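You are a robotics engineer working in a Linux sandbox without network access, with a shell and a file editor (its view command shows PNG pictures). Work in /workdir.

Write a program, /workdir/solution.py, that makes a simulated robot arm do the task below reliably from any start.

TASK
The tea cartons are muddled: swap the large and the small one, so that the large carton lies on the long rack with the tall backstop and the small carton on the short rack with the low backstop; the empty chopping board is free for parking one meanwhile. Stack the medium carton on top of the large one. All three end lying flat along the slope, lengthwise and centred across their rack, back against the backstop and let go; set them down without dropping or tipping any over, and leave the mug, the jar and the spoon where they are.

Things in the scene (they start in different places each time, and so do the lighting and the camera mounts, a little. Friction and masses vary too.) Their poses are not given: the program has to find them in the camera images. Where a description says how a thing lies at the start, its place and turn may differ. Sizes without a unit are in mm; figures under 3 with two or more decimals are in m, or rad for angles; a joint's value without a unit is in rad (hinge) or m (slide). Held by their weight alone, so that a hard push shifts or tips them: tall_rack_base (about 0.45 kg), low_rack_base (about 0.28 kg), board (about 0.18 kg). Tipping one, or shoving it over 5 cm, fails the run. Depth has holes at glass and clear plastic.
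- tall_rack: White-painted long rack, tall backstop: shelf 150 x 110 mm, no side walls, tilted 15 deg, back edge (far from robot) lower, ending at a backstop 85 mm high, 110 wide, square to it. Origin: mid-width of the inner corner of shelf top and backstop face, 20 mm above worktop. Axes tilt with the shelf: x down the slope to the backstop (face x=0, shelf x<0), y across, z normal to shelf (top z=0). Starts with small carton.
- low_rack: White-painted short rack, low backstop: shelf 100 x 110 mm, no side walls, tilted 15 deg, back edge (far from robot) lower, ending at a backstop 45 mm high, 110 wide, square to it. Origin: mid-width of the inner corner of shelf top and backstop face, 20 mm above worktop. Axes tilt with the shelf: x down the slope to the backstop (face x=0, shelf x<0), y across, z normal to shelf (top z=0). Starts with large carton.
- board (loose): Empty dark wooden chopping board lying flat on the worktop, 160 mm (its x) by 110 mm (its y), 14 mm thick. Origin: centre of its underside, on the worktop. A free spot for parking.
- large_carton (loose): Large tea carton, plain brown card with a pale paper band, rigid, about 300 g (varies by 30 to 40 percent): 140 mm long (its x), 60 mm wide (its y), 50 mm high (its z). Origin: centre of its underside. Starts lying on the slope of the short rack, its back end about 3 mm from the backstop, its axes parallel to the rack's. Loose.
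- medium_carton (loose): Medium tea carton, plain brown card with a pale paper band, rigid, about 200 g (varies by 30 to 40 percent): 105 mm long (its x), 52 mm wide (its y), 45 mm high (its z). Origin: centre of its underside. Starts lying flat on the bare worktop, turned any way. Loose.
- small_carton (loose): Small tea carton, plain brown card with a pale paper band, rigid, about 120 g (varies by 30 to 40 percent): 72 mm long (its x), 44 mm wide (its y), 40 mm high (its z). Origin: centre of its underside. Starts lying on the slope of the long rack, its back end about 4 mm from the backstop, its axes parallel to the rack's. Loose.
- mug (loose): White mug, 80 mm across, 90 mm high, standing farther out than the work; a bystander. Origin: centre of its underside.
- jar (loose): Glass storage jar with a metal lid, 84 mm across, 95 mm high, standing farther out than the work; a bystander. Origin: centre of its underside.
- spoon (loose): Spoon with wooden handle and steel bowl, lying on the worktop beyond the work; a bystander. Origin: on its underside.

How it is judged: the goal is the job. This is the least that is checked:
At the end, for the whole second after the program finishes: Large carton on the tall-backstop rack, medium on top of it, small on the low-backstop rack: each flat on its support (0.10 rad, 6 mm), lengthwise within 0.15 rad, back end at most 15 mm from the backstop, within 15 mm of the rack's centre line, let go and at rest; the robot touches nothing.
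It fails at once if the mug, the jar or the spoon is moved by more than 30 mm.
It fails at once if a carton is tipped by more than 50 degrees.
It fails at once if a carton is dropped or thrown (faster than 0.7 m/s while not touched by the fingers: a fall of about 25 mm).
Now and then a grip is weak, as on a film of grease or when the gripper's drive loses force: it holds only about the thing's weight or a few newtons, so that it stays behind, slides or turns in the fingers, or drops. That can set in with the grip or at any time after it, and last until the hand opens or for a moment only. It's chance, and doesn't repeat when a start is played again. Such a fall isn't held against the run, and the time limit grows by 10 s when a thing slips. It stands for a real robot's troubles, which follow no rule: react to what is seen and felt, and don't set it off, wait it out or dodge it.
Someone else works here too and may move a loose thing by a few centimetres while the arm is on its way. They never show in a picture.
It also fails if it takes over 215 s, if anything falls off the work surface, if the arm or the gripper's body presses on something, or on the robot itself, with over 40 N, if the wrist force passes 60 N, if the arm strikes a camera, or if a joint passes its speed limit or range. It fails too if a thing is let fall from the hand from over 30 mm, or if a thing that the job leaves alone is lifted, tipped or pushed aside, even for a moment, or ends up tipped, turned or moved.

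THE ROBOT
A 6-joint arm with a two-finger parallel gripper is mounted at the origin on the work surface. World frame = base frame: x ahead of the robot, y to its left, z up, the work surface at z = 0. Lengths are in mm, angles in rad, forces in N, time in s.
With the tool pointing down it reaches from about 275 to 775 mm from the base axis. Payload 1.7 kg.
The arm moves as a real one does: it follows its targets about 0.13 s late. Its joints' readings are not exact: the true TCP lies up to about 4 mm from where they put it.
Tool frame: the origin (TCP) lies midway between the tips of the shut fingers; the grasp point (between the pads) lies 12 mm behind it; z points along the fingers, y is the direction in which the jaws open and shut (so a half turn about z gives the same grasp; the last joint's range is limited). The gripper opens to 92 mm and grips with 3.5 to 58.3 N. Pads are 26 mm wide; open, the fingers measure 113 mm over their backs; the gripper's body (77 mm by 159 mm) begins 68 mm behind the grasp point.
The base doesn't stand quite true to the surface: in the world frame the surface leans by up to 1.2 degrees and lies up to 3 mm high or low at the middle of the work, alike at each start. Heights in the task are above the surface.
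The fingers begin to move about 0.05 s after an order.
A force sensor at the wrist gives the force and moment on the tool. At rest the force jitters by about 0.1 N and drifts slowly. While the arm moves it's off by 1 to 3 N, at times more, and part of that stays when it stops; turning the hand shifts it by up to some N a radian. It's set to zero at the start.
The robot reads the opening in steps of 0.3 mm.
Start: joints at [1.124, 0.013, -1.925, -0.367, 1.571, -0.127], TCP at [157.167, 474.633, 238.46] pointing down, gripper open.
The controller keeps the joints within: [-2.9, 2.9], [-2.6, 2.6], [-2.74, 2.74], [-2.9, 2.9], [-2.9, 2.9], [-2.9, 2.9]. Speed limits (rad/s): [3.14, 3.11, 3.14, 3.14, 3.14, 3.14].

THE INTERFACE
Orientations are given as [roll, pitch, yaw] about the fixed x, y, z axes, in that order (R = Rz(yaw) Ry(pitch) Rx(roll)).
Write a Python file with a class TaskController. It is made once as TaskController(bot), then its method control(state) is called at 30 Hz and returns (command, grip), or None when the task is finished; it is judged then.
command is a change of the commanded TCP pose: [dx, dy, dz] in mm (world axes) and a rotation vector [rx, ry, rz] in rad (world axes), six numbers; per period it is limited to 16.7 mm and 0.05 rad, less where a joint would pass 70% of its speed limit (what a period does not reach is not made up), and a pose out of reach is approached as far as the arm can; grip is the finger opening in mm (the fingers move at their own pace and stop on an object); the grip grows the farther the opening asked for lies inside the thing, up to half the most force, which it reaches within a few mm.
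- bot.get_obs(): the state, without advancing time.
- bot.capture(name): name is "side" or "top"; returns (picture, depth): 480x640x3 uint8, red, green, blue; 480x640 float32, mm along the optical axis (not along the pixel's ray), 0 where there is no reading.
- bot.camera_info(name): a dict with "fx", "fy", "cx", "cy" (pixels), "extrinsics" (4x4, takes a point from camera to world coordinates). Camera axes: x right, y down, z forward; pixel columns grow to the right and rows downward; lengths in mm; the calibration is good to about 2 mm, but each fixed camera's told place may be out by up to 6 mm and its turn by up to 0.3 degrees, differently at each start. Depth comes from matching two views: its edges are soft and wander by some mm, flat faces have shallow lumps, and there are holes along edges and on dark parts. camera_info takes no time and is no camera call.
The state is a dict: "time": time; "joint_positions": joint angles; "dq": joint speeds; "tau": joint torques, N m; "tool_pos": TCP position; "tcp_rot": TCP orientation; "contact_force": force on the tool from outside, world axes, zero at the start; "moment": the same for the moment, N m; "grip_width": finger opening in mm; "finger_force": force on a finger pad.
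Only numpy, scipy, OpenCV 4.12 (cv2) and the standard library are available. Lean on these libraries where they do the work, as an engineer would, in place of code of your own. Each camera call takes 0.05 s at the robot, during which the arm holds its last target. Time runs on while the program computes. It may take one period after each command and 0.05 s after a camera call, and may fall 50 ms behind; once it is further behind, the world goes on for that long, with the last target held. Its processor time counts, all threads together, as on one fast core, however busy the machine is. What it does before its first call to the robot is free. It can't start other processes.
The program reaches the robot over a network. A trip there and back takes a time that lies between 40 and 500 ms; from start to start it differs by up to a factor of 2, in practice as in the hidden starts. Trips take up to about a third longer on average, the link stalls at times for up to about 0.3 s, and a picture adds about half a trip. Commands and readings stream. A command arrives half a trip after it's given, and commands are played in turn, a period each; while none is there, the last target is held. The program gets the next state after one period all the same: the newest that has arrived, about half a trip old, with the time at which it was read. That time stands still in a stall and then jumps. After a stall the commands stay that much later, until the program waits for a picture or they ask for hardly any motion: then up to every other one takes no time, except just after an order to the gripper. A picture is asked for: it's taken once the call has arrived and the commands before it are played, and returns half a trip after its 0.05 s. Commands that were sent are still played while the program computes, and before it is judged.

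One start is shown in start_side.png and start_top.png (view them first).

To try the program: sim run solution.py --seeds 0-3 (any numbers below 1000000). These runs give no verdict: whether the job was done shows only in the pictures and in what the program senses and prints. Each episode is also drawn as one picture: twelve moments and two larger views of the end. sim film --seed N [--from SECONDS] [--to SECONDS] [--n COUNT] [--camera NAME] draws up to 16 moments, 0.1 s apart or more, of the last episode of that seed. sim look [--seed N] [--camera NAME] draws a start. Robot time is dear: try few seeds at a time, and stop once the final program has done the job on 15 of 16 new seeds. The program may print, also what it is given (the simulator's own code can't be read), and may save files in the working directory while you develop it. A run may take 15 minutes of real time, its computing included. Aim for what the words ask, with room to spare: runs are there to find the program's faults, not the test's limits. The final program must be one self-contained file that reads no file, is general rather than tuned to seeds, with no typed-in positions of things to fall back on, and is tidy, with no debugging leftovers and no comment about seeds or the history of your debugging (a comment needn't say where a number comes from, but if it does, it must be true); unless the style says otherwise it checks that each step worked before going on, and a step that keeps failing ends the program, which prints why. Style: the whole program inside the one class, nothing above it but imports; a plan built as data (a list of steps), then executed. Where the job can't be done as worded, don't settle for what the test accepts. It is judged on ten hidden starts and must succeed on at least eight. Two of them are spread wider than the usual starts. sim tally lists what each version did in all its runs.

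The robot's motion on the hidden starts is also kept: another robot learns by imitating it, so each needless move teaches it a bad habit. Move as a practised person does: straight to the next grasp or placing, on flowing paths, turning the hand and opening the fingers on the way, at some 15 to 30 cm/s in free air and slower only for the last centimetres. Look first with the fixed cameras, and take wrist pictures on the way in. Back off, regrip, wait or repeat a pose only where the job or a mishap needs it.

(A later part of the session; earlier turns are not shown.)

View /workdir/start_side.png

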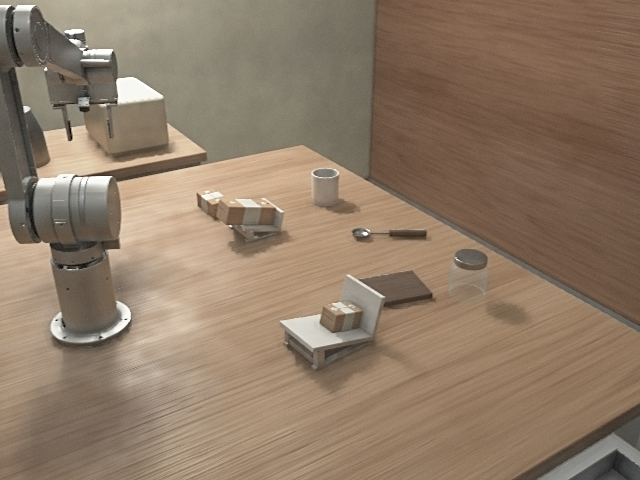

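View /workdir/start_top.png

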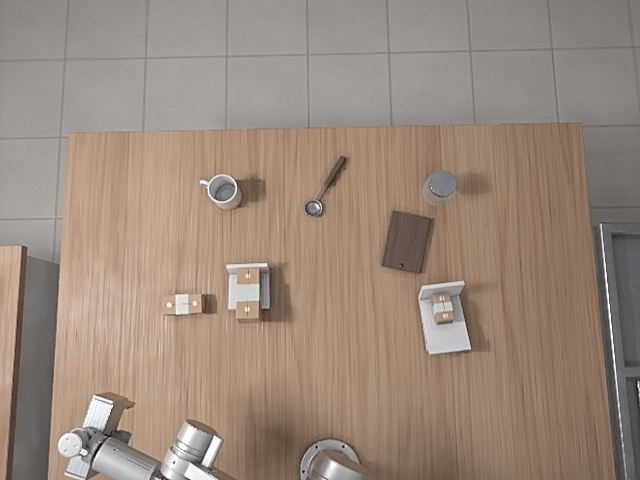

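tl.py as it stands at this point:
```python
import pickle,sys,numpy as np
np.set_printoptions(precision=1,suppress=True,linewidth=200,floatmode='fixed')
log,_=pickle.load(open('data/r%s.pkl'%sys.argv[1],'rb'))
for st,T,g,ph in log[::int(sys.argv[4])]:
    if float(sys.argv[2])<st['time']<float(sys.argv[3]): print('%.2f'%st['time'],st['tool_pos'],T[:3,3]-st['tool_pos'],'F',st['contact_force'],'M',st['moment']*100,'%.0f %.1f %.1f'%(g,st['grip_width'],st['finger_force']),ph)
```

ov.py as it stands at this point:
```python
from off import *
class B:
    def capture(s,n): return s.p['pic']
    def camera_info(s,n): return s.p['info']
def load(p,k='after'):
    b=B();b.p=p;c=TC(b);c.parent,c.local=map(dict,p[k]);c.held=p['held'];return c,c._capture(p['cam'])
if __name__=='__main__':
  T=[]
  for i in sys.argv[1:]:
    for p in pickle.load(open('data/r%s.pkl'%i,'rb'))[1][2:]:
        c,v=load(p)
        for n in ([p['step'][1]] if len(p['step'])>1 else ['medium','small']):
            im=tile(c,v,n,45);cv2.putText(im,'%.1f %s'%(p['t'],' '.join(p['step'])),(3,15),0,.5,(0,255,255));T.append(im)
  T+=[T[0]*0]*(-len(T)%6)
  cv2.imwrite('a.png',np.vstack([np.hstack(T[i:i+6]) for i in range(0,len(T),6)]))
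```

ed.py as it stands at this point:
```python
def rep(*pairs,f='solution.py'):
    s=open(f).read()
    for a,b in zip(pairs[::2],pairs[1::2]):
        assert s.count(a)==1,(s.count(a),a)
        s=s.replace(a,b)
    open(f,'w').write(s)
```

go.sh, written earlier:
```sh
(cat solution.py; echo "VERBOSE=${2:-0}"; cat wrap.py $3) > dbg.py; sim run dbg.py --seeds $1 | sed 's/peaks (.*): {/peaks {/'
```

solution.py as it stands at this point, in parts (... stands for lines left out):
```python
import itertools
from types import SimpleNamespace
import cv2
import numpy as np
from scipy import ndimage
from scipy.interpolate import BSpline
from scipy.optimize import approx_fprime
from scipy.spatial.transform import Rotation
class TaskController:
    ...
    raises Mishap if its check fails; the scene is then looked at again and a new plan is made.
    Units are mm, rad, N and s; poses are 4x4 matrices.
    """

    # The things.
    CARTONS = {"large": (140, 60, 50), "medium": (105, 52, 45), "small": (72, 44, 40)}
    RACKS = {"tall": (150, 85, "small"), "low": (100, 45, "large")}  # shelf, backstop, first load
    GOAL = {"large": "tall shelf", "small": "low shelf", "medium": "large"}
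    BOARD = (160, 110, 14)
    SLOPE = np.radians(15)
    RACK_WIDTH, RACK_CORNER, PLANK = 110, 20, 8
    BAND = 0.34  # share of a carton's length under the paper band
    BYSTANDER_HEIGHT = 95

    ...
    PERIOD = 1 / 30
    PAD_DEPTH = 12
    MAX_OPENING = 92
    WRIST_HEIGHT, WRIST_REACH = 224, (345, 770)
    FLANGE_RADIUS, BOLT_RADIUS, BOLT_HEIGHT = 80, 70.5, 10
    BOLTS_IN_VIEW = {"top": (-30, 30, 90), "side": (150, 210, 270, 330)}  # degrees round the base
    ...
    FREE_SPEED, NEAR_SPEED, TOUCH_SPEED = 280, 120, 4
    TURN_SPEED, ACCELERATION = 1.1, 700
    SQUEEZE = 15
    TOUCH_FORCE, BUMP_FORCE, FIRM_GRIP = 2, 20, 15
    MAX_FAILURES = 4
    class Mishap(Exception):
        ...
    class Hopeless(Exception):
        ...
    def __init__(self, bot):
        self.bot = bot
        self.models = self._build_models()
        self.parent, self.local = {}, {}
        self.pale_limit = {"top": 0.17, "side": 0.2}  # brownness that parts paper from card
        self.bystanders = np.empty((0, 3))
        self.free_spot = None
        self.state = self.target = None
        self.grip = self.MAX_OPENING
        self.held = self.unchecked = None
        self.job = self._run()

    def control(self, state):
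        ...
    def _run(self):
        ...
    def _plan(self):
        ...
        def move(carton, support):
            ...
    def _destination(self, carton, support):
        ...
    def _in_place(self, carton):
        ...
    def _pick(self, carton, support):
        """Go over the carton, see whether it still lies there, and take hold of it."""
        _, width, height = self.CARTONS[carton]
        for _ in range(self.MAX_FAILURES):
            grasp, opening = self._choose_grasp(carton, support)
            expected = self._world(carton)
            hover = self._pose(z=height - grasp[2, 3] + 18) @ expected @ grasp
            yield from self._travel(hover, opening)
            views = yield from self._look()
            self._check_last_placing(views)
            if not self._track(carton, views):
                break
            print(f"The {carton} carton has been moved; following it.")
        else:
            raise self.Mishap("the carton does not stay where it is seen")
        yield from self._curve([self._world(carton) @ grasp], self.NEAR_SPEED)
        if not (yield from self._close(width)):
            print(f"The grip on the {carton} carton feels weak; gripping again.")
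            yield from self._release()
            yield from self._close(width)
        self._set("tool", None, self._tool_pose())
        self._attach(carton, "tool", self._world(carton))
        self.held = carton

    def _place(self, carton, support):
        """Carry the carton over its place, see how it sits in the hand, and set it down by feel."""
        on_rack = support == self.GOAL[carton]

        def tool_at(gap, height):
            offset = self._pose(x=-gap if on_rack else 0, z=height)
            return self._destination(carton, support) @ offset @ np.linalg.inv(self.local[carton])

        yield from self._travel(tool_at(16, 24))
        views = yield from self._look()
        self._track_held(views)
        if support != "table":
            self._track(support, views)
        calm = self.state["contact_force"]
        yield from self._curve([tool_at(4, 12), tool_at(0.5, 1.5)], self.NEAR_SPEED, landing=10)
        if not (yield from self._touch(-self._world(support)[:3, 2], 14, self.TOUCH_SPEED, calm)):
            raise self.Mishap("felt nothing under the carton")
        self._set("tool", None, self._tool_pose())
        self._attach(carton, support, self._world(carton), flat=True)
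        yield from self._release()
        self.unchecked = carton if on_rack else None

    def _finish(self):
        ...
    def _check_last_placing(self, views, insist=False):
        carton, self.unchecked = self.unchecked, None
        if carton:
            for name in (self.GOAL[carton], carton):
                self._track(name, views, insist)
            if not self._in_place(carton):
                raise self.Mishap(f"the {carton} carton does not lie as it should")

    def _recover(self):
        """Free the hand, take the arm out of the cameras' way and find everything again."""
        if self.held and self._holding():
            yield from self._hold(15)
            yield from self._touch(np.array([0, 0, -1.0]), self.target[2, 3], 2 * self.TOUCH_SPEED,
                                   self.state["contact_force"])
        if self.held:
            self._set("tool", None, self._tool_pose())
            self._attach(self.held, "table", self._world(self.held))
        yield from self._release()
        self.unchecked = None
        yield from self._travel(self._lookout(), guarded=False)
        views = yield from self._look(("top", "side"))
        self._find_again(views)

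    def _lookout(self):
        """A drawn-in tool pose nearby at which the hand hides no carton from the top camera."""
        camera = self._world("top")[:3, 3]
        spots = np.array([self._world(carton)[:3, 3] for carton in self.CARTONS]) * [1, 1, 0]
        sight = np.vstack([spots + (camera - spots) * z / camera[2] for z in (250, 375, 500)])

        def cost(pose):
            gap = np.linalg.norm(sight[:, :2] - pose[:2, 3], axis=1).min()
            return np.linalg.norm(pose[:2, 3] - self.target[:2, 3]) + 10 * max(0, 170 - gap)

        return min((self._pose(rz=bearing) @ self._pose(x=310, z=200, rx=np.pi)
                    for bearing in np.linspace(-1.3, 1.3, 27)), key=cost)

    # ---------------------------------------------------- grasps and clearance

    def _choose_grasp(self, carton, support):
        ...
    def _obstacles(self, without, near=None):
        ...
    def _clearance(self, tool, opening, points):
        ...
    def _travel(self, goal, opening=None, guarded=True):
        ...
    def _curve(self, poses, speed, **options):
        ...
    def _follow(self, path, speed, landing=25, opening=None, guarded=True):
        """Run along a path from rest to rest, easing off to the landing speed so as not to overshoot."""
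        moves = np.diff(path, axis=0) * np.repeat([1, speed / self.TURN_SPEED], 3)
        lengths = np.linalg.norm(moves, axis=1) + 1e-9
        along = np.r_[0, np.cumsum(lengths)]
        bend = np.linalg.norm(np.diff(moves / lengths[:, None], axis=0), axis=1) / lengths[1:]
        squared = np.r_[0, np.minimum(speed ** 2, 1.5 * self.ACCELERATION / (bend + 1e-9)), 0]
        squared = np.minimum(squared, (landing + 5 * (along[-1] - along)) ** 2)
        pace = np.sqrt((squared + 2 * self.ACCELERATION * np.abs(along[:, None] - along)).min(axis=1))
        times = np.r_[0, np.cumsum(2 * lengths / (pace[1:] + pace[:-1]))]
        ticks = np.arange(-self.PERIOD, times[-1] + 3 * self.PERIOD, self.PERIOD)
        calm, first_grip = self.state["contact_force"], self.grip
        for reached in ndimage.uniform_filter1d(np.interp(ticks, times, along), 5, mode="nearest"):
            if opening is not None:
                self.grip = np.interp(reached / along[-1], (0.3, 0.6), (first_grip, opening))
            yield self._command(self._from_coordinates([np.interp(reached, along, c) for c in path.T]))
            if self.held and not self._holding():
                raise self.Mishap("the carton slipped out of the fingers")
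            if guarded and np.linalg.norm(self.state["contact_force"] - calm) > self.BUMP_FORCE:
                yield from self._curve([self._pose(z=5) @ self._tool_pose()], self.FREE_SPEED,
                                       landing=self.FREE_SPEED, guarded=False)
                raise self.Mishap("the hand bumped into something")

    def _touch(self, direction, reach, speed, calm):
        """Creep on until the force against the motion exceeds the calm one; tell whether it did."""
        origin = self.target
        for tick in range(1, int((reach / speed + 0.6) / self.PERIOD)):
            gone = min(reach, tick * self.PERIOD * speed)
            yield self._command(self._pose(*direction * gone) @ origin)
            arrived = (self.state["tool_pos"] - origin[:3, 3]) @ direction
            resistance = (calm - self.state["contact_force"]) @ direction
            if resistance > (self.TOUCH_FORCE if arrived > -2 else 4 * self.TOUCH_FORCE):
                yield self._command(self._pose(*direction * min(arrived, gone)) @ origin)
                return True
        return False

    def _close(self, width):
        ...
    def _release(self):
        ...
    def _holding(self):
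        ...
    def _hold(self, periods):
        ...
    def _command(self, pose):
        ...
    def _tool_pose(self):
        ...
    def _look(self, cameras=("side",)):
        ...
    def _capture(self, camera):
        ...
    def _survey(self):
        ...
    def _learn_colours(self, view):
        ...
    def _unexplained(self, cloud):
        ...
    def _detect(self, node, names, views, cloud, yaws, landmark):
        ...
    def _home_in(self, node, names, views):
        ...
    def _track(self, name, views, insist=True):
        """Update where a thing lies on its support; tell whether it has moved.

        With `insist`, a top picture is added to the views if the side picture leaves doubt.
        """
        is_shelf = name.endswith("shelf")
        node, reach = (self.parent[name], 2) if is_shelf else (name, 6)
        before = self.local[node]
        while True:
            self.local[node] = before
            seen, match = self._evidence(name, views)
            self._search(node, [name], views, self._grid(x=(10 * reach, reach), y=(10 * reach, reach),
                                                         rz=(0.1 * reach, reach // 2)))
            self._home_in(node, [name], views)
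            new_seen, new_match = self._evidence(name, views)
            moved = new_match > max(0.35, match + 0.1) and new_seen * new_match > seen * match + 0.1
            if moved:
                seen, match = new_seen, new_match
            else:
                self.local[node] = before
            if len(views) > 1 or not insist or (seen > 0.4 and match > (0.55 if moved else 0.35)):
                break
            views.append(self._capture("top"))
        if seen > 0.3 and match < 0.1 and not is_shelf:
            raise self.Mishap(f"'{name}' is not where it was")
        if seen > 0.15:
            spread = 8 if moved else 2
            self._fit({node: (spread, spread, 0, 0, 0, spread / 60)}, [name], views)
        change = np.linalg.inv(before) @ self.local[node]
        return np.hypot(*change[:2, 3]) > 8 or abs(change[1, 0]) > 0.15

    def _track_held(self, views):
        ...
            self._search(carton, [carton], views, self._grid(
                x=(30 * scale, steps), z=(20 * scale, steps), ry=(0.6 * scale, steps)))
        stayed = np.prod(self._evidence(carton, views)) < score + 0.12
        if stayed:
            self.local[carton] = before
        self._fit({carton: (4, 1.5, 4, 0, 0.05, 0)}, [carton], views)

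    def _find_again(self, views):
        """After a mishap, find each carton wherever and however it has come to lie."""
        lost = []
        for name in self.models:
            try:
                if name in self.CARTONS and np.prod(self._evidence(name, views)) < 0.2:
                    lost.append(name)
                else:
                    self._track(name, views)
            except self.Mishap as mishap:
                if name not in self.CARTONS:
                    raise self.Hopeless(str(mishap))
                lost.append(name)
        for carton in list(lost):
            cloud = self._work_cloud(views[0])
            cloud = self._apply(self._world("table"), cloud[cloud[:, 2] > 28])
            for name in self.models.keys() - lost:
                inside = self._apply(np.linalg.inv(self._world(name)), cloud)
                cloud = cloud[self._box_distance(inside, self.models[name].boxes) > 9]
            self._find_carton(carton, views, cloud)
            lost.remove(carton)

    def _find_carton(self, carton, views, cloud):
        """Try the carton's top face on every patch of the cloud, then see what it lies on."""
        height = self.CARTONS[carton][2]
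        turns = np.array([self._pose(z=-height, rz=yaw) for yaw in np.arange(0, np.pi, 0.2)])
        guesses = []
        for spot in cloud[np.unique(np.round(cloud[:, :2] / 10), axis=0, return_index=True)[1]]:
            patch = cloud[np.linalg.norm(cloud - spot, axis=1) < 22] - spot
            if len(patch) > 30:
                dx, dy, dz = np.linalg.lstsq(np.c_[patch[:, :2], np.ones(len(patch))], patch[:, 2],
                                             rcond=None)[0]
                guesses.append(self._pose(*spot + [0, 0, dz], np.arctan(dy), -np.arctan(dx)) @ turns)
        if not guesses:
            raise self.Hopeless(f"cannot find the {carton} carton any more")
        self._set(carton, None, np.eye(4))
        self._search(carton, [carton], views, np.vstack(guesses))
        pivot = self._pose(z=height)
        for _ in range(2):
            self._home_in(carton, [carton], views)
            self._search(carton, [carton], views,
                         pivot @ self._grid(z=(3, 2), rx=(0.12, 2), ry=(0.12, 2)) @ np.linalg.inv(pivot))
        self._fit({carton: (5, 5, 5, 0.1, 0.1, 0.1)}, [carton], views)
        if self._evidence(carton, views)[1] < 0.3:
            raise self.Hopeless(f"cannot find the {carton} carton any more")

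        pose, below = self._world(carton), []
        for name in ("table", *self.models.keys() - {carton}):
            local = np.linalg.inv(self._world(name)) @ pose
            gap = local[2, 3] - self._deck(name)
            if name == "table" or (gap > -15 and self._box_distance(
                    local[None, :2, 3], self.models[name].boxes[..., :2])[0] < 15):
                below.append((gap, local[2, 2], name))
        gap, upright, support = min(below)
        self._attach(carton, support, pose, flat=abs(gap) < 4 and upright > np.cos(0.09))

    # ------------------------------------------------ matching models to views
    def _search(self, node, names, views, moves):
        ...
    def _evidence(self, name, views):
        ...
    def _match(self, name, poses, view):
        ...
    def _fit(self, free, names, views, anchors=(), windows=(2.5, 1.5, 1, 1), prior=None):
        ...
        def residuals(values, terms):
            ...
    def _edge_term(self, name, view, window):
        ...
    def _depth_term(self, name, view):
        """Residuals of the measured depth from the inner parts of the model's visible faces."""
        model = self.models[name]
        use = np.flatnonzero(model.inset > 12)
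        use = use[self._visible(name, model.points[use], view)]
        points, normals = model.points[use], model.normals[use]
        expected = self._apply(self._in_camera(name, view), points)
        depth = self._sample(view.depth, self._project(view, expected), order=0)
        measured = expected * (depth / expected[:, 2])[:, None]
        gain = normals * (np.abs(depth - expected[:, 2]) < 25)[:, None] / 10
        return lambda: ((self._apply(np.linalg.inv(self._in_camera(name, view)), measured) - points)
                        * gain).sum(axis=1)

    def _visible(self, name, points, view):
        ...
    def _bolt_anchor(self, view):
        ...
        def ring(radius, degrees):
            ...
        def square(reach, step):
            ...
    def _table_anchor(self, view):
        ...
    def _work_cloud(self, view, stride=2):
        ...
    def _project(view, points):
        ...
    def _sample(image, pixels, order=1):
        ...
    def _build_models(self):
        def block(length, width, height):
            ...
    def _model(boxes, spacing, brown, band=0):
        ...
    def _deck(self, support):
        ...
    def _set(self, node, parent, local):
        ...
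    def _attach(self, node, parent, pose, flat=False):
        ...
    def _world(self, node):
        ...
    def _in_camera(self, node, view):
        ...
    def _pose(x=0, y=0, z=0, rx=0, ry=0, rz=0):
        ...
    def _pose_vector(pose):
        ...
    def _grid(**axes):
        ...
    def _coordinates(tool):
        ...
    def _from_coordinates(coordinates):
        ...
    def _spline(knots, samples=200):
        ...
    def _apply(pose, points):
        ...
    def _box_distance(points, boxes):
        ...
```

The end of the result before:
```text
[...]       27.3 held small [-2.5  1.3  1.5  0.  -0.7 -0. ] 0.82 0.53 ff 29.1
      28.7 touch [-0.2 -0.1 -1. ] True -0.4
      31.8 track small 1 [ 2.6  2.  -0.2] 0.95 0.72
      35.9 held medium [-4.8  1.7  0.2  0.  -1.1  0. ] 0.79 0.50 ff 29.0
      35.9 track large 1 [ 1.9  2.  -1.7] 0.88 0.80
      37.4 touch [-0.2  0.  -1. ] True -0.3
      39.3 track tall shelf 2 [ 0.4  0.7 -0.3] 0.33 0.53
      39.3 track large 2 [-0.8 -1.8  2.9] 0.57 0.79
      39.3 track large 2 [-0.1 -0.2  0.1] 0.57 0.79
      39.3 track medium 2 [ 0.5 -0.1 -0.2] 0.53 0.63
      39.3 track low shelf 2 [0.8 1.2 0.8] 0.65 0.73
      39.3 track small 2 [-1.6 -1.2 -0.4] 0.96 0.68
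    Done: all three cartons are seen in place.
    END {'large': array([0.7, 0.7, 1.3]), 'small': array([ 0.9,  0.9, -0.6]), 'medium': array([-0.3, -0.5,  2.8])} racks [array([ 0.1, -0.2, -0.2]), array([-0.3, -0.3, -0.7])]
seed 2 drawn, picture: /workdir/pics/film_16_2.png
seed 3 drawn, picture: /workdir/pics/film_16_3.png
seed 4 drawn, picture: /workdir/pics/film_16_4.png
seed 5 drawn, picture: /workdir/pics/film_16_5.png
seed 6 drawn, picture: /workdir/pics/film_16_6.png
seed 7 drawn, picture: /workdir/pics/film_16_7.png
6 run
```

```bash
cd /workdir; python3 tl.py 71083 14.3 18 2; python3 ov.py 71083 30827; sim film --seed 6 --from 15 --to 24 --n 12
```

View /workdir/a.png

View /workdir/pics/film_16_6.png

```text
14.32 [ 478.6 -191.1  109.0] [-0.2 -0.2 -3.2] F [ 0.3 -0.5  0.1] M [-3.2 -1.1  2.2] 92 91.8 0.0 
14.39 [ 478.6 -191.1  108.9] [-0.1 -0.1 -7.7] F [ 0.4 -0.6  0.2] M [-4.3 -1.7  2.2] 92 91.8 0.0 
14.46 [ 478.6 -191.1  108.8] [ -0.1  -0.1 -14.5] F [ 0.3 -0.4  0.1] M [-3.9 -1.8  2.3] 92 91.8 0.0 
14.53 [ 478.5 -191.1  108.8] [ -0.0   0.0 -22.3] F [ 0.2 -0.6  0.3] M [-3.3 -1.5  2.3] 92 91.8 0.0 
14.59 [ 478.5 -191.1  108.7] [  0.0   0.1 -30.1] F [ 0.5 -0.5  0.3] M [-3.4 -0.2  1.9] 92 91.8 0.0 
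14.66 [ 478.7 -191.2  108.5] [ -0.1   0.3 -36.8] F [ 0.2 -0.9  0.3] M [-2.9 -0.7  3.0] 92 91.8 0.0 
14.72 [ 479.0 -191.3  107.3] [ -0.4   0.5 -41.1] F [ 0.4 -0.6  0.9] M [-4.5 -0.6  2.4] 92 91.8 0.0 
14.79 [ 479.3 -191.5  104.1] [ -0.6   0.7 -41.7] F [ 0.1 -0.4  0.8] M [-4.5 -0.9  3.0] 92 91.8 0.0 
14.86 [ 479.2 -191.4   98.2] [ -0.6   0.7 -38.5] F [ 0.3 -0.8  0.6] M [-4.5 -0.2  1.0] 92 91.8 0.0 
14.92 [ 478.9 -191.3   91.4] [ -0.3   0.5 -33.3] F [-0.2 -0.8  0.3] M [-2.6 -2.2  1.4] 92 91.8 0.0 
14.98 [ 478.5 -191.0   83.1] [  0.2   0.3 -25.6] F [-0.1 -0.9  0.2] M [-4.3 -0.0  2.7] 92 91.8 0.0 
15.05 [ 478.1 -190.8   75.3] [  0.6   0.1 -17.8] F [ 0.0 -1.0  0.0] M [-4.7 -0.7  2.3] 45 91.8 0.0 
15.12 [ 477.7 -190.6   68.3] [  0.9  -0.2 -10.7] F [ 0.6 -0.2 -0.1] M [-4.4 -1.5  2.7] 45 91.8 0.0 
15.19 [ 477.9 -190.5   63.9] [ 0.8 -0.3 -6.4] F [ 0.6 -0.6 -0.3] M [-3.3 -0.2  2.1] 45 91.8 0.0 
15.26 [ 478.2 -190.5   61.1] [ 0.5 -0.2 -3.5] F [ 0.6 -0.5 -0.2] M [-3.5 -1.3  2.0] 45 91.8 0.0 
15.32 [ 478.3 -190.6   59.4] [ 0.3 -0.2 -1.9] F [ 0.5 -0.7  0.1] M [-5.2 -0.9  3.2] 45 91.8 0.0 
15.39 [ 478.5 -190.6   58.4] [ 0.1 -0.2 -0.9] F [ 0.5 -0.5  0.1] M [-4.2 -0.8  2.2] 45 91.8 0.0 
15.45 [ 478.7 -190.6   58.3] [-0.0 -0.1 -0.8] F [ 0.3 -0.7  0.1] M [-5.0 -1.2  3.4] 45 84.6 0.0 
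15.52 [ 478.8 -190.7   58.4] [-0.2 -0.0 -0.9] F [ 0.4 -0.7  0.4] M [-5.1 -1.1  2.0] 45 69.4 0.0 
15.59 [ 478.9 -190.6   58.5] [-0.3 -0.1 -0.7] F [ 0.8 -1.3 -0.6] M [-27.8  -5.8   5.1] 45 59.8 29.1 
15.66 [ 479.0 -190.7   58.5] [-0.3 -0.1  0.6] F [ 0.9 -0.5 -0.2] M [-8.3 -9.2  3.9] 45 59.8 29.1 
15.72 [ 479.0 -190.7   58.5] [-0.3 -0.0  3.8] F [ 1.0 -0.5 -0.3] M [-9.0 -9.2  2.7] 45 59.8 29.1 
15.78 [ 478.9 -190.7   58.5] [-0.3  0.2  9.7] F [ 0.1 -0.6  0.9] M [-11.2   5.1  -0.7] 45 59.8 18.5 
15.86 [ 479.0 -190.6   58.4] [-0.5  0.8 18.9] F [ 0.3 -0.4  1.5] M [-7.4  0.3  0.0] 45 59.8 14.7 
15.93 [ 479.0 -190.7   58.4] [-0.7  2.3 31.3] F [ 0.6 -0.9  1.3] M [-13.9  -4.0  -1.1] 45 59.8 14.6 
15.98 [ 479.0 -190.7   58.4] [-1.3  5.6 46.4] F [ 0.6 -0.8  1.1] M [-14.5  -4.2  -0.2] 45 59.8 14.6 
16.06 [ 478.8 -190.6   58.3] [-2.3 11.7 63.0] F [ 1.1 -2.2  1.2] M [-37.0 -14.1   0.5] 45 59.8 14.6 
16.12 [ 477.6 -190.0   58.6] [-2.8 20.6 78.3] F [ 0.7 -1.6 -1.1] M [-29.2  -9.6   3.3] 45 59.8 14.6 
16.19 [ 476.4 -189.3   61.9] [-3.8 33.0 87.8] F [ 0.4 -1.9 -1.9] M [-24.6  -3.2   2.7] 45 59.8 14.6 
16.26 [ 475.5 -188.8   68.9] [-5.7 48.3 89.7] F [ 0.9 -1.5 -2.2] M [-23.6  -2.3   1.5] 45 59.8 14.6 
16.32 [ 474.7 -188.3   79.3] [-8.0 65.4 84.5] F [ 0.3 -2.1 -2.5] M [-21.5  -0.6   2.4] 45 59.8 14.6 
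16.39 [ 474.2 -186.8   92.8] [-10.8  82.2  73.1] F [ 0.5 -2.9 -1.5] M [-33.5  -1.6   3.7] 45 58.3 14.2 
16.46 [ 474.0 -182.7  108.7] [-12.2  87.2  57.2] F [ 0.5 -1.2 -0.2] M [-10.4  -2.3   4.0] 86 48.4 0.0 
16.52 [ 473.5 -175.3  125.3] [-11.7  79.8  40.7] F [ 0.4 -1.2  0.7] M [-8.5 -0.1  2.9] 86 45.7 0.0 
16.59 [ 473.2 -164.9  141.3] [-11.4  69.4  24.6] F [ 1.2 -1.3  0.1] M [-7.9 -3.1  2.0] 86 45.1 0.0 
16.66 [ 472.1 -151.4  154.0] [-10.3  55.9  12.0] F [ 1.0 -2.0  0.9] M [-8.4 -1.8  2.9] 86 45.1 0.0 
16.72 [ 470.0 -137.2  161.1] [-8.2 41.7  4.8] F [ 0.9 -1.6  1.2] M [-6.4 -1.5  2.5] 86 45.1 0.0 
16.79 [ 466.4 -117.5  165.6] [-4.6 22.0  0.3] F [0.6 0.2 0.5] M [ 5.1 -0.8  2.6] 86 45.1 0.0 
16.86 [ 463.5 -104.7  166.8] [-1.7  9.3 -0.7] F [0.2 1.4 0.8] M [7.7 1.7 3.7] 86 54.1 0.0 
16.93 [462.1 -99.3 166.7] [-0.4  3.8  0.5] F [ 0.3 -0.1  0.6] M [ 1.5 -0.2  2.2] 86 69.7 0.0 
16.99 [462.0 -97.6 166.4] [-0.3  2.2  4.0] F [ 0.4 -0.7  0.3] M [-2.8 -2.5  2.0] 86 81.9 0.0 
17.05 [462.0 -97.1 166.3] [-0.5  1.8 10.1] F [ 0.3 -0.7  0.1] M [-3.4 -1.4  2.9] 86 84.6 0.0 
17.05 [462.0 -97.1 166.3] [-1.2  2.3 19.4] F [ 0.3 -0.7  0.1] M [-3.4 -1.4  2.9] 86 84.6 0.0 
17.05 [462.0 -97.1 166.3] [-3.0  3.4 31.4] F [ 0.3 -0.7  0.1] M [-3.4 -1.4  2.9] 86 84.6 0.0 
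17.26 [462.0 -96.2 166.1] [-6.7  4.8 43.9] F [ 0.3 -0.6  0.1] M [-4.7 -0.7  2.8] 86 86.1 0.0 
17.32 [461.8 -95.8 165.9] [-12.8   8.4  53.6] F [ 0.2 -0.5 -0.1] M [-3.2 -2.1  1.1] 86 86.1 0.0 
17.39 [461.8 -95.6 166.1] [-21.3  13.6  58.2] F [ 0.3 -0.4 -0.0] M [-3.9 -1.6  1.6] 86 86.1 0.0 
17.46 [461.5 -95.4 166.4] [-31.6  20.0  58.6] F [ 0.6 -0.7 -0.0] M [-3.8 -2.6  1.9] 86 86.1 0.0 
17.52 [460.2 -94.8 167.0] [-43.2  27.5  58.0] F [ 0.5 -0.7 -0.7] M [-4.3 -1.4  2.6] 86 86.1 0.0 
17.59 [459.3 -94.4 170.3] [-57.0  36.4  54.7] F [ 0.5 -0.7 -0.8] M [-3.4 -1.4  3.4] 86 86.1 0.0 
17.66 [459.0 -94.2 177.6] [-72.4  46.0  47.4] F [ 0.2 -0.6 -1.0] M [-4.2 -2.3  2.3] 86 86.1 0.0 
17.72 [458.4 -93.7 186.5] [-87.4  55.3  38.5] F [ 1.0 -1.0 -0.4] M [-4.8 -3.8  2.8] 86 86.1 0.0 
17.79 [456.1 -92.0 199.9] [-100.6   63.4   25.1] F [ 0.9 -0.8  0.1] M [-5.7 -5.5  2.2] 86 86.1 0.0 
17.86 [452.2 -89.3 211.5] [-111.0   69.8   13.5] F [ 1.3 -1.0  0.6] M [-5.8 -5.2  3.3] 86 86.1 0.0 
17.92 [447.3 -86.0 220.1] [-118.4   74.1    4.3] F [ 0.8 -1.8  1.0] M [-7.1 -5.0  3.2] 86 86.1 0.0 
17.99 [438.3 -79.9 226.3] [-118.6   73.8   -5.2] F [ 0.8 -0.8  1.3] M [-6.8 -5.8  3.2] 86 86.1 0.0 
picture: /workdir/pics/part_0_6.png
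```

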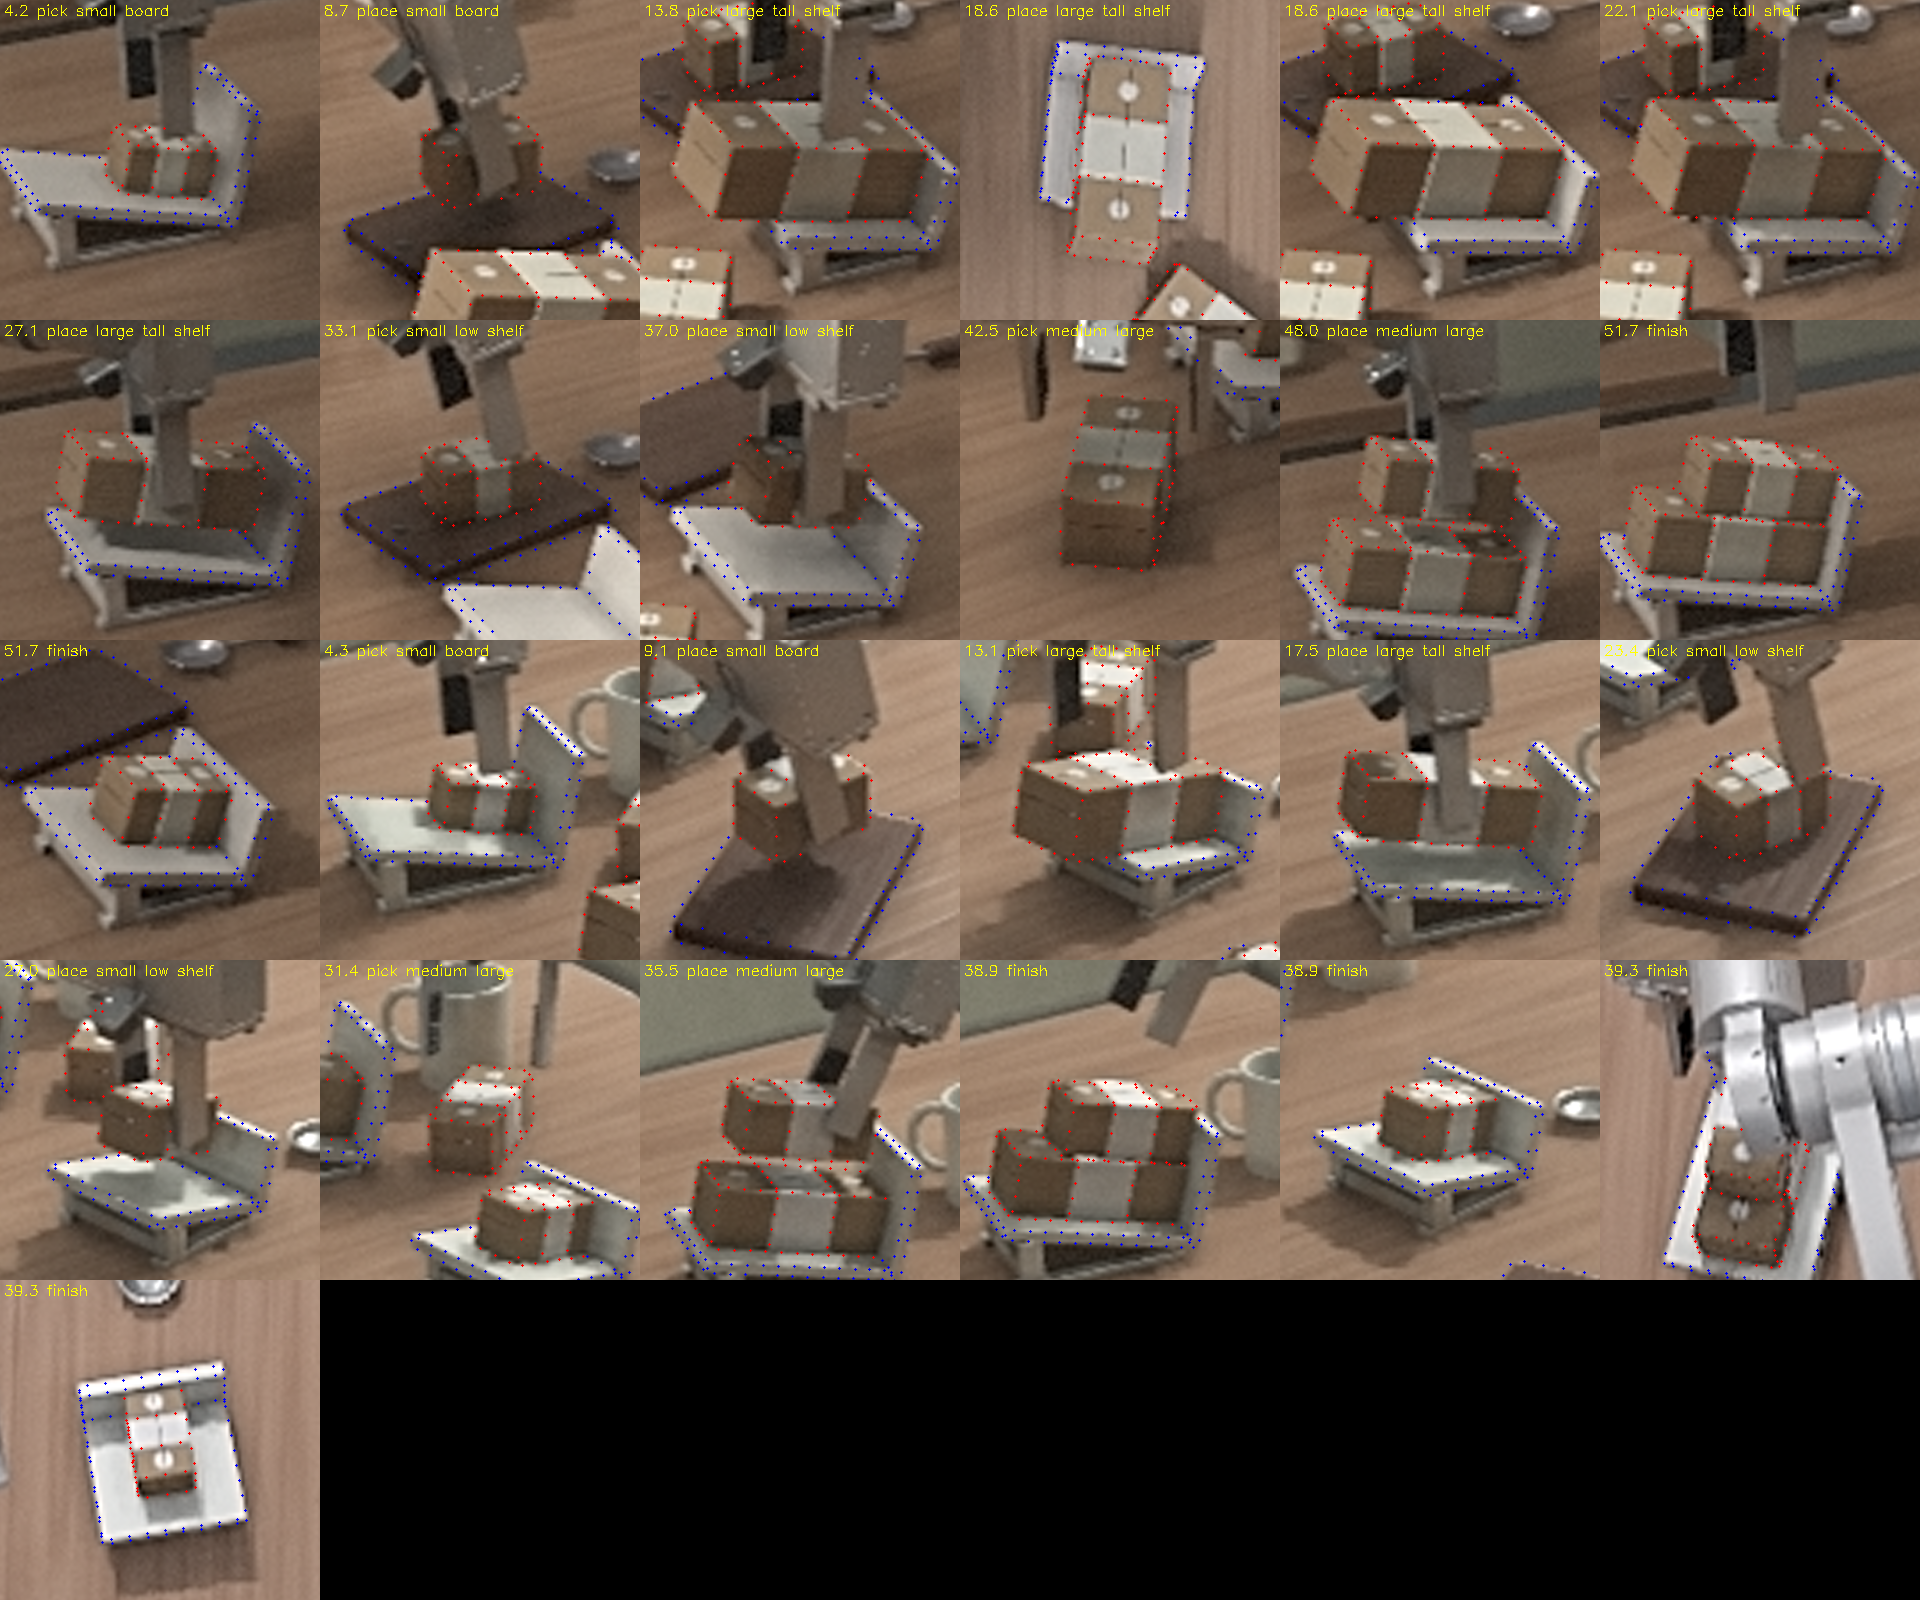

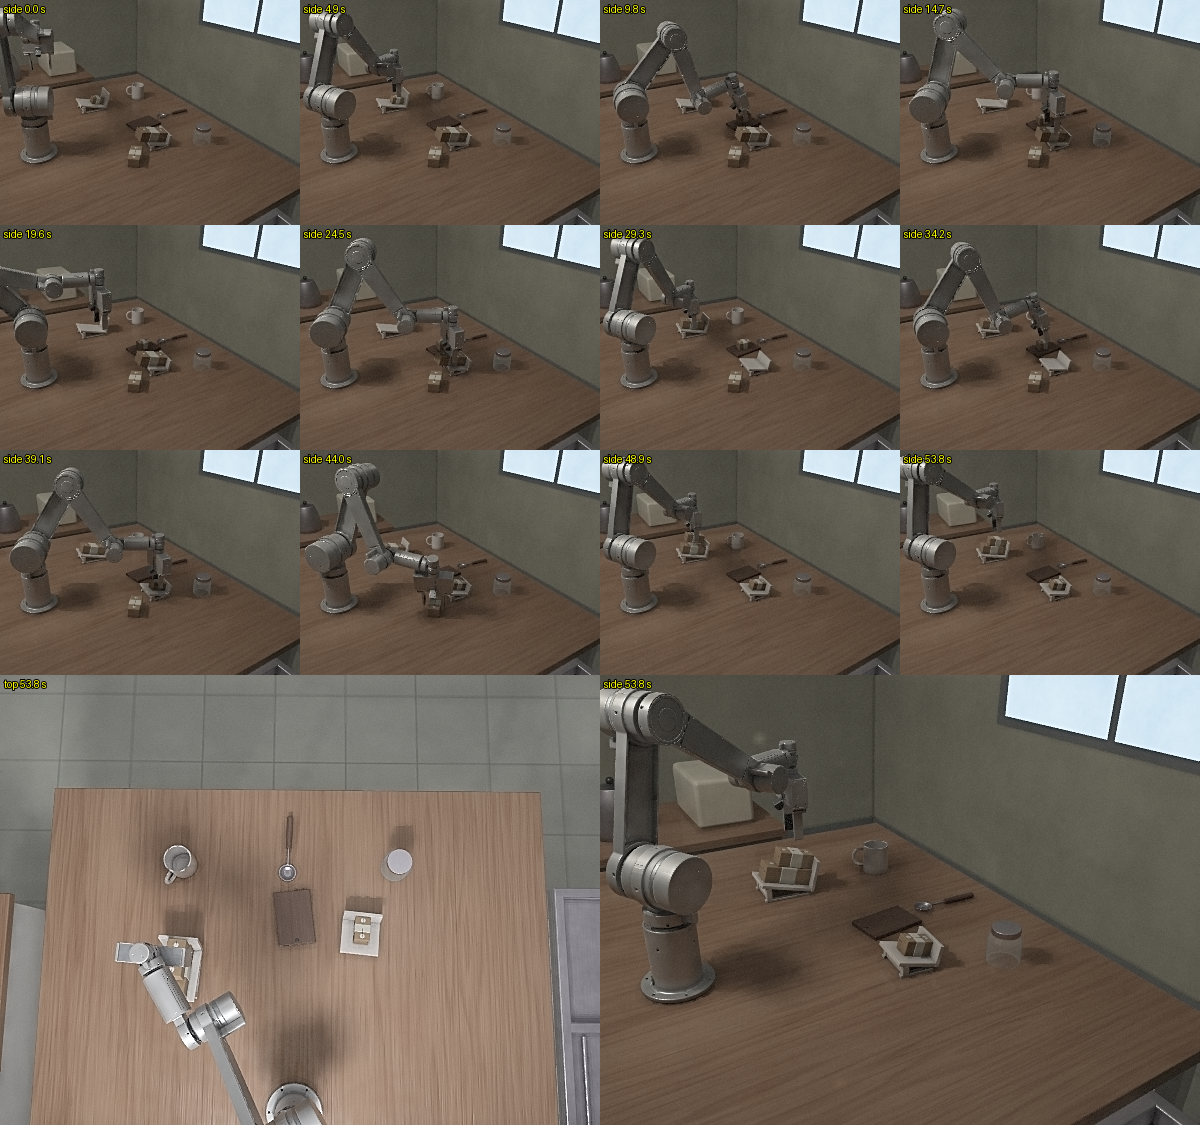

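```bash
cd /workdir; python3 tl.py 45311 33.2 34.8 4;  python3 tl.py 58333 4.3 5.4 4
python3 - <<'E'
from ed import rep
s=open('solution.py').read()
def between(a,b): return s[s.index(a):s.index(b)]
rep(
between("        for _ in range(self.MAX_FAILURES):\n            grasp","        if not (yield from self._close"),
'''        def above(height):
            return self._pose(z=height - grasp[2, 3]) @ self._world(carton) @ grasp

        _, width, top = self.CARTONS[carton]
        grasp, opening = self._choose_grasp(carton, support)
        yield from self._travel(above(top + 18), opening)
        views = yield from self._look()
        self._check_last_placing(views)
        self.suspect = carton
        detour = []
        if self._track(carton, views):
            print(f"The {carton} carton has been moved; following it.")
            grasp, self.grip = self._choose_grasp(carton, support)
            detour = [above(top + 22), above(top - 2)]
            if self._coordinates_apart(self.target, detour[0]) > 0.5:
                yield from self._travel(detour.pop(0))
        yield from self._curve([*detour, self._world(carton) @ grasp], self.NEAR_SPEED)
'''.replace("self._coordinates_apart(self.target, detour[0]) > 0.5","np.linalg.norm(self._pose_vector(np.linalg.inv(self.target) @ detour[0])[3:]) > 0.7"),
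'''take hold of it."""
        _, width, height = self.CARTONS[carton]
''','''take hold of it."""
''',
"        self.held = carton\n","        self.held, self.taken_from = carton, self._world(carton)\n",
"        self.held = self.unchecked = None\n","""        self.held, self.taken_from = None, np.eye(4)
        self.unchecked = None  # the carton that has been set down but not looked at since
        self.suspect = None  # the carton that a mishap would concern
""",
"""        if carton:
            for name""","""        if carton:
            self.suspect = carton
            for name""",
"""        calm = self.state["contact_force"]
        yield from self._curve([tool_at(4""","""        if tool_at(0, 0)[2, 2] > -np.cos(0.65):
            raise self.Mishap("the carton has turned too far in the fingers")
        calm = self.state["contact_force"]
        yield from self._curve([tool_at(4""",
"""        spots = np.array([self._world(carton)[:3, 3] for carton in self.CARTONS]) * [1, 1, 0]
""","""        spots = np.array([self.taken_from, *map(self._world, self.CARTONS)])[:, :3, 3] * [1, 1, 0]
""",
"x=310, z=200","x=320, z=200",
between("        for reached in ndimage.uniform","            if guarded and"),
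'''        stations = ndimage.uniform_filter1d(np.interp(ticks, times, along), 5, mode="nearest")

        def command_at(distance):
            return self._command(self._from_coordinates([np.interp(distance, along, c) for c in path.T]))

        for reached, stride in zip(stations, np.diff(stations, prepend=0)):
            if opening is not None:
                self.grip = np.interp(reached / along[-1], (0.3, 0.6), (first_grip, opening))
            yield command_at(reached)
            if self.held and not self._holding():
                for braking in np.cumsum(np.linspace(stride, 0, 8)[1:]):
                    yield command_at(reached + braking)
                raise self.Mishap("the carton slipped out of the fingers")
''',
"[:, None] / 10\n","[:, None] / 18\n",
between("    def _find_again(","    def _find_carton("),
'''    def _find_again(self, views):
        """After a mishap, find each carton wherever and however it has come to lie."""
        lost = []
        for name in self.models:
            if name not in self.CARTONS:
                self._track(name, views)
            elif name == self.suspect or self.parent[name] in lost:
                lost.append(name)
            else:
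                self._track(name, views)
                if self._contradicted(name, views, 0.35):
                    lost.append(name)
        while lost:
            found = self.models.keys() - lost
            self._find_carton(lost.pop(0), views, found)

    def _contradicted(self, name, views, least_match=0.1):
        """Whether the views show that a thing is not where it is believed to be."""
        seen, match = self._evidence(name, views)
        return seen > 0.3 and match < least_match

''',
'''    def _find_carton(self, carton, views, cloud):
        """Try the carton's top face on every patch of the cloud, then see what it lies on."""
''','''    def _find_carton(self, carton, views, found):
        """Try the carton's top face on every patch that no found thing explains; see what it lies on."""
        cloud = self._work_cloud(views[0])
        cloud = self._apply(self._world("table"), cloud[cloud[:, 2] > 28])
        for name in found:
            inside = self._apply(np.linalg.inv(self._world(name)), cloud)
            cloud = cloud[self._box_distance(inside, self.models[name].boxes) > 9]
''',
'("table", *self.models.keys() - {carton})','("table", *found)',
"""        if seen > 0.3 and match < 0.1 and not is_shelf:
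            raise self.Mishap(f"'{name}' is not where it was")
""","",
"""        is_shelf = name.endswith("shelf")
        node, reach = (self.parent[name], 2) if is_shelf else (name, 6)
""","""        node, reach = (self.parent[name], 2) if name.endswith("shelf") else (name, 6)
""",
"            if not self._in_place(carton):\n","            if self._contradicted(carton, views) or not self._in_place(carton):\n",
)
rep("""        detour = []
        if self._track(carton, views):
""","""        moved, detour = self._track(carton, views), []
        if self._contradicted(carton, views):
            raise self.Mishap("the carton is not where it was")
        if moved:
""",
"""            raise self.Hopeless(f"cannot find the {carton} carton any more")
        self._set(""","""            return False
        self._set(""",
"""            raise self.Hopeless(f"cannot find the {carton} carton any more")

""","""            return False

""",
"upright > np.cos(0.09))\n","upright > np.cos(0.09))\n        return True\n",
"""        while lost:
            found = self.models.keys() - lost
            self._find_carton(lost.pop(0), views, found)
""","""        while lost and self._find_carton(lost[0], views, self.models.keys() - lost):
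            lost.pop(0)
        return lost
""",
"however it has come to lie.","however it lies; return those not found.",
"""        yield from self._travel(self._lookout(), guarded=False)
        views = yield from self._look(("top", "side"))
        self._find_again(views)

    def _lookout(self):
        \"\"\"A drawn-in tool pose nearby at which the hand hides no carton from the top camera.\"\"\"
""","""        tried = []
        for _ in range(2):
            tried.append(self._lookout(tried))
            yield from self._travel(tried[-1], guarded=False)
            lost = self._find_again((yield from self._look(("top", "side"))))
            if not lost:
                return
        raise self.Hopeless(f"cannot find the {lost[0]} carton lying upright any more")

    def _lookout(self, tried):
        \"\"\"A new, drawn-in tool pose nearby at which the hand hides no carton from the top camera.\"\"\"
""",
"for z in (250, 375, 500)])","for z in (250, 375, 500)]\n                          + [pose[:3, 3] for pose in tried])",
)
E
cat > inj.py <<'E'

_Dbg = TaskController
class TaskController(_Dbg):
    """Development only: lets one carton go in mid-air, and measures the end state from the lookout."""
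    def control(s, st):
        r=_Dbg.control(s,st)
        if r is None: return r
        if not hasattr(s,'which'):
            g=np.random.default_rng(int(s.id)); s.which=[('small','board'),('large','tall shelf'),('small','low shelf'),('medium','large')][g.integers(4)]; s.n=int(g.integers(10,55))
        if s.step==('place',*s.which) and s.n>-4:
            s.n-=1
            if s.n==0: s.say('INJECT drop',s.which,s.target[:3,3])
            if s.n<=0: return r[0],s.CARTONS[s.which[0]][1]+2.
        return r
    def _find_carton(s,c,v,f):
        r=_Dbg._find_carton(s,c,v,f); s.say('find',c,r,s.parent[c],s.pv(s.local[c]),'%.2f %.2f'%s._evidence(c,v)); return r
E
sh go.sh 8-11 0 inj.py
```

```text
33.33 [ 377.2 -353.8  222.8] [-12.9 -83.9 -80.9] F [-0.5  0.4 -0.2] M [ 1.1 13.2 -0.6] 84 84.0 0.0 
33.46 [ 372.1 -387.8  209.6] [  -9.0  -57.6 -100.8] F [-0.2 -0.6  1.0] M [-0.3 13.4 -0.7] 84 84.0 0.0 
33.59 [ 367.9 -415.4  185.6] [ -5.1 -32.4 -99.9] F [-0.8 -0.2 -0.1] M [-1.4 14.2 -2.3] 84 84.0 0.0 
33.72 [ 365.0 -432.9  155.5] [ -2.4 -15.5 -82.3] F [-1.1 -1.1  0.1] M [-0.9 16.4 -1.5] 84 84.0 0.0 
33.86 [ 363.0 -442.9  119.1] [ -0.4  -5.6 -51.3] F [-1.5 -0.5 -0.6] M [ 0.1 16.7 -1.0] 84 84.0 0.0 
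33.99 [ 362.1 -445.9   92.4] [  0.5  -2.7 -27.6] F [-0.5 -0.7 -0.8] M [ 1.6 16.9 -0.9] 84 84.0 0.0 
34.12 [ 362.0 -446.8   77.6] [  0.6  -1.7 -13.2] F [-0.5  0.1  0.1] M [ 2.8 16.6  0.3] 84 84.0 0.0 
4.35 [ 530.1 -104.2  234.2] [ 18.7 -32.5 -94.3] F [ 0.1 -1.2 -0.1] M [-4.2 -2.3  0.7] 76 75.9 0.0 
4.48 [ 541.7 -122.1  206.1] [  8.4 -16.8 -92.3] F [ 0.2 -0.1  0.6] M [-3.8 -3.0  0.1] 76 75.9 0.0 
4.62 [ 548.4 -133.2  169.4] [  2.0  -6.2 -70.6] F [-0.6 -0.2  0.1] M [-2.8 -0.9  0.4] 76 75.9 0.0 
4.75 [ 550.5 -137.7  138.0] [ -0.1  -1.8 -45.9] F [ 0.4 -0.4 -0.7] M [-2.8 -1.5 -0.9] 76 75.9 0.0 
4.89 [ 551.2 -139.4  113.3] [ -0.8  -0.2 -24.8] F [ 0.1  0.4 -0.9] M [-2.9 -1.0  0.0] 76 75.9 0.0 
5.03 [ 551.7 -139.9  101.3] [ -1.2   0.3 -13.6] F [ 0.4 -0.4 -0.6] M [-1.4  0.1  0.2] 76 75.9 0.0 
5.15 [ 551.5 -139.9   94.8] [-1.1  0.3 -7.2] F [ 0.1 -0.3 -0.3] M [-2.2 -0.5 -0.3] 76 75.9 0.0 
seed 8: ran (46.18 s, 1.0 s of it while the program computed)
  peaks {'wrist_N': 8.98, 'joint_speed': 0.38}; upsets: ['medium_carton was moved 16 mm at 33.5 s']
  printed:
    id 65900
      7.2 INJECT drop ('small', 'board') [496.6 191.  135.4]
    8.1 s, step ('place', 'small', 'board'): the carton slipped out of the fingers
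      11.8 track tall shelf 2 [-0.6  0.5 -0.4] 0.80 0.84
      11.8 track low shelf 2 [-0.2  0.1  0.2] 0.42 0.77
      11.8 track board 2 [-0.1  3.7  1.7] 0.82 0.85
      11.8 track large 2 [ 0.2  0.  -0.1] 0.95 0.86
      11.8 track medium 2 [0.  0.1 0.1] 0.98 0.80
      11.8 find small True table [499.5 217.5   0.    0.    0.   18.6] 0.93 0.76
      29.5 held small [ 2.8 -0.3  0.4  0.  -1.8 -0. ] 0.68 0.70 ff 29.1
      34.9 track medium 1 [16.2 -2.2  0.2] 0.92 0.82
    The medium carton has been moved; following it.
    Done: all three cartons are seen in place.
    END {'large': array([-0.9, -0.2, -0.7]), 'small': array([-0.8,  0.1,  0. ]), 'medium': array([-2.2, -1.1, -0.2])} racks [array([1.4, 0.2, 0.6]), array([-3. ,  0. ,  0.6])]
seed 9: ran (53.6 s, 1.1 s of it while the program computed)
  peaks {'wrist_N': 7.71, 'joint_speed': 0.33}; upsets: ['medium_carton was moved 22 mm at 41.9 s']
  printed:
    id 44251
      16.5 INJECT drop ('large', 'tall shelf') [582.9 -19.  151.2]
    17.3 s, step ('place', 'large', 'tall shelf'): the carton slipped out of the fingers
      20.6 track tall shelf 2 [-0.5 -0.1 -0.1] 0.94 0.85
      20.6 track low shelf 2 [-1.3  0.3  0.3] 0.93 0.84
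      20.6 track board 2 [ 0.2 -0.5 -0.1] 0.71 0.88
      20.6 track medium 2 [-0.  -0.1  0.2] 0.98 0.83
      20.6 track small 2 [0.1 0.7 0.4] 0.80 0.60
      20.6 find large True table [563.1   1.    0.    0.    0.    2.1] 0.98 0.63
      43.0 track medium 1 [-18.4  10.8  -0.5] 0.97 0.85
    The medium carton has been moved; following it.
      48.4 held medium [-3.5  0.8  0.4 -0.  -0.6 -0. ] 0.71 0.65 ff 29.1
    Done: all three cartons are seen in place.
    END {'large': array([ 2. ,  1.7, -0.6]), 'small': array([ 2.1,  0.5, -0.8]), 'medium': array([ 1.5,  1.8, -0.3])} racks [array([ 0.9, -0.8, -0.4]), array([ 0.4, -0.4, -0.3])]
seed 10: ran (65.56 s, 1.31 s of it while the program computed)
  peaks {'wrist_N': 12.11, 'joint_speed': 0.49}
  printed:
    id 70652
      9.8 held small [ 6.4  0.5 -9.1 -0.   5.  -0. ] 0.70 0.69 ff 29.1
      27.6 INJECT drop ('small', 'low shelf') [ 417.7 -190.7   92.3]
    28.4 s, step ('place', 'small', 'low shelf'): the carton slipped out of the fingers
      32.3 track tall shelf 2 [ 0.1  0.4 -0.5] 0.54 0.74
      32.3 track low shelf 2 [-2.   0.2  0.3] 0.92 0.83
      32.3 track board 2 [-0.1  0.1  0.1] 0.98 0.95
      32.3 track large 2 [ 0.2 -1.   0.1] 0.98 0.69
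      32.3 track medium 2 [ 0.1 -0.1  0.4] 0.81 0.66
      32.3 find small True table [ 407.2 -177.6    0.     0.     0.   -11.1] 0.98 0.61
    48.5 s, step ('place', 'medium', 'large'): the carton slipped out of the fingers
      52.2 track tall shelf 2 [ 0.1 -0.1 -0.1] 0.54 0.73
      52.2 track low shelf 2 [ 0.1  0.5 -0.1] 0.57 0.77
      52.2 track board 2 [-0.  -0.4 -0.2] 0.99 0.93
      52.2 track large 2 [0.1 0.  0. ] 0.95 0.71
      52.2 track small 2 [-0.2 -1.1 -0.2] 0.85 0.62
      52.2 find medium True table [626.5  23.8   0.    0.    0.   67.8] 0.77 0.67
      64.0 track medium 1 [-2.  -2.6  0.5] 0.88 0.70
    Done: all three cartons are seen in place.
    END {'large': array([0.4, 0.1, 0.1]), 'small': array([ 0.2, -0.6, -0.7]), 'medium': array([-0.9, -0.6,  0.1])} racks [array([ 1., -1., -0.]), array([-2.8, -0.6,  0.1])]
seed 11: ran (65.36 s, 1.46 s of it while the program computed)
  peaks {'wrist_N': 11.35, 'joint_speed': 0.44}
  printed:
    id 40806
      9.9 held small [ 2.5  0.5  2.5 -0.  -1.1 -0. ] 0.73 0.67 ff 28.8
    28.6 s, step ('place', 'small', 'low shelf'): the carton slipped out of the fingers
      32.2 track tall shelf 2 [ 0.2  0.4 -0.1] 0.32 0.73
      32.2 track low shelf 2 [-0.6  0.7  0.7] 0.98 0.81
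      32.2 track board 2 [ 0.2  0.7 -0.2] 0.76 0.96
      32.2 track large 2 [-0.5 -3.1  0.6] 0.71 0.79
      32.2 track medium 2 [-0.1 -0.2 -0.1] 0.99 0.63
      32.2 find small True board [ -2.3 -14.2  14.    0.    0.   -7.5] 0.98 0.71
      39.9 held small [-3.8  0.4  0.8 -0.   0.8  0. ] 0.82 0.54 ff 29.1
      47.9 INJECT drop ('medium', 'large') [427.4  22.3 147.5]
    48.6 s, step ('place', 'medium', 'large'): the carton slipped out of the fingers
      52.2 track tall shelf 2 [ 0.2 -0.2  0.1] 0.51 0.68
      52.2 track low shelf 2 [-1.2  0.6  0.5] 0.70 0.80
      52.2 track board 2 [0.  0.1 0. ] 0.99 0.91
      52.2 track large 2 [-0.2  0.2 -0.2] 0.95 0.78
      52.2 track small 2 [ 1.  -1.5 -0.6] 0.98 0.67
      52.2 find medium True table [439.8   9.1   0.    0.    0.   55.2] 0.98 0.66
      60.1 held medium [-2.9  0.3 -0.9 -0.   0.8  0. ] 0.67 0.47 ff 29.1
    Done: all three cartons are seen in place.
    END {'large': array([-0.5,  1. ,  0.3]), 'small': array([ 0.4,  1.3, -2. ]), 'medium': array([-1. ,  0.5, -0.4])} racks [array([-0. , -0.5,  0.5]), array([-0.9,  0.7,  1.6])]
seed 8 drawn, picture: /workdir/pics/film_20_8.png
seed 9 drawn, picture: /workdir/pics/film_20_9.png
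seed 10 drawn, picture: /workdir/pics/film_20_10.png
seed 11 drawn, picture: /workdir/pics/film_20_11.png
4 run
```

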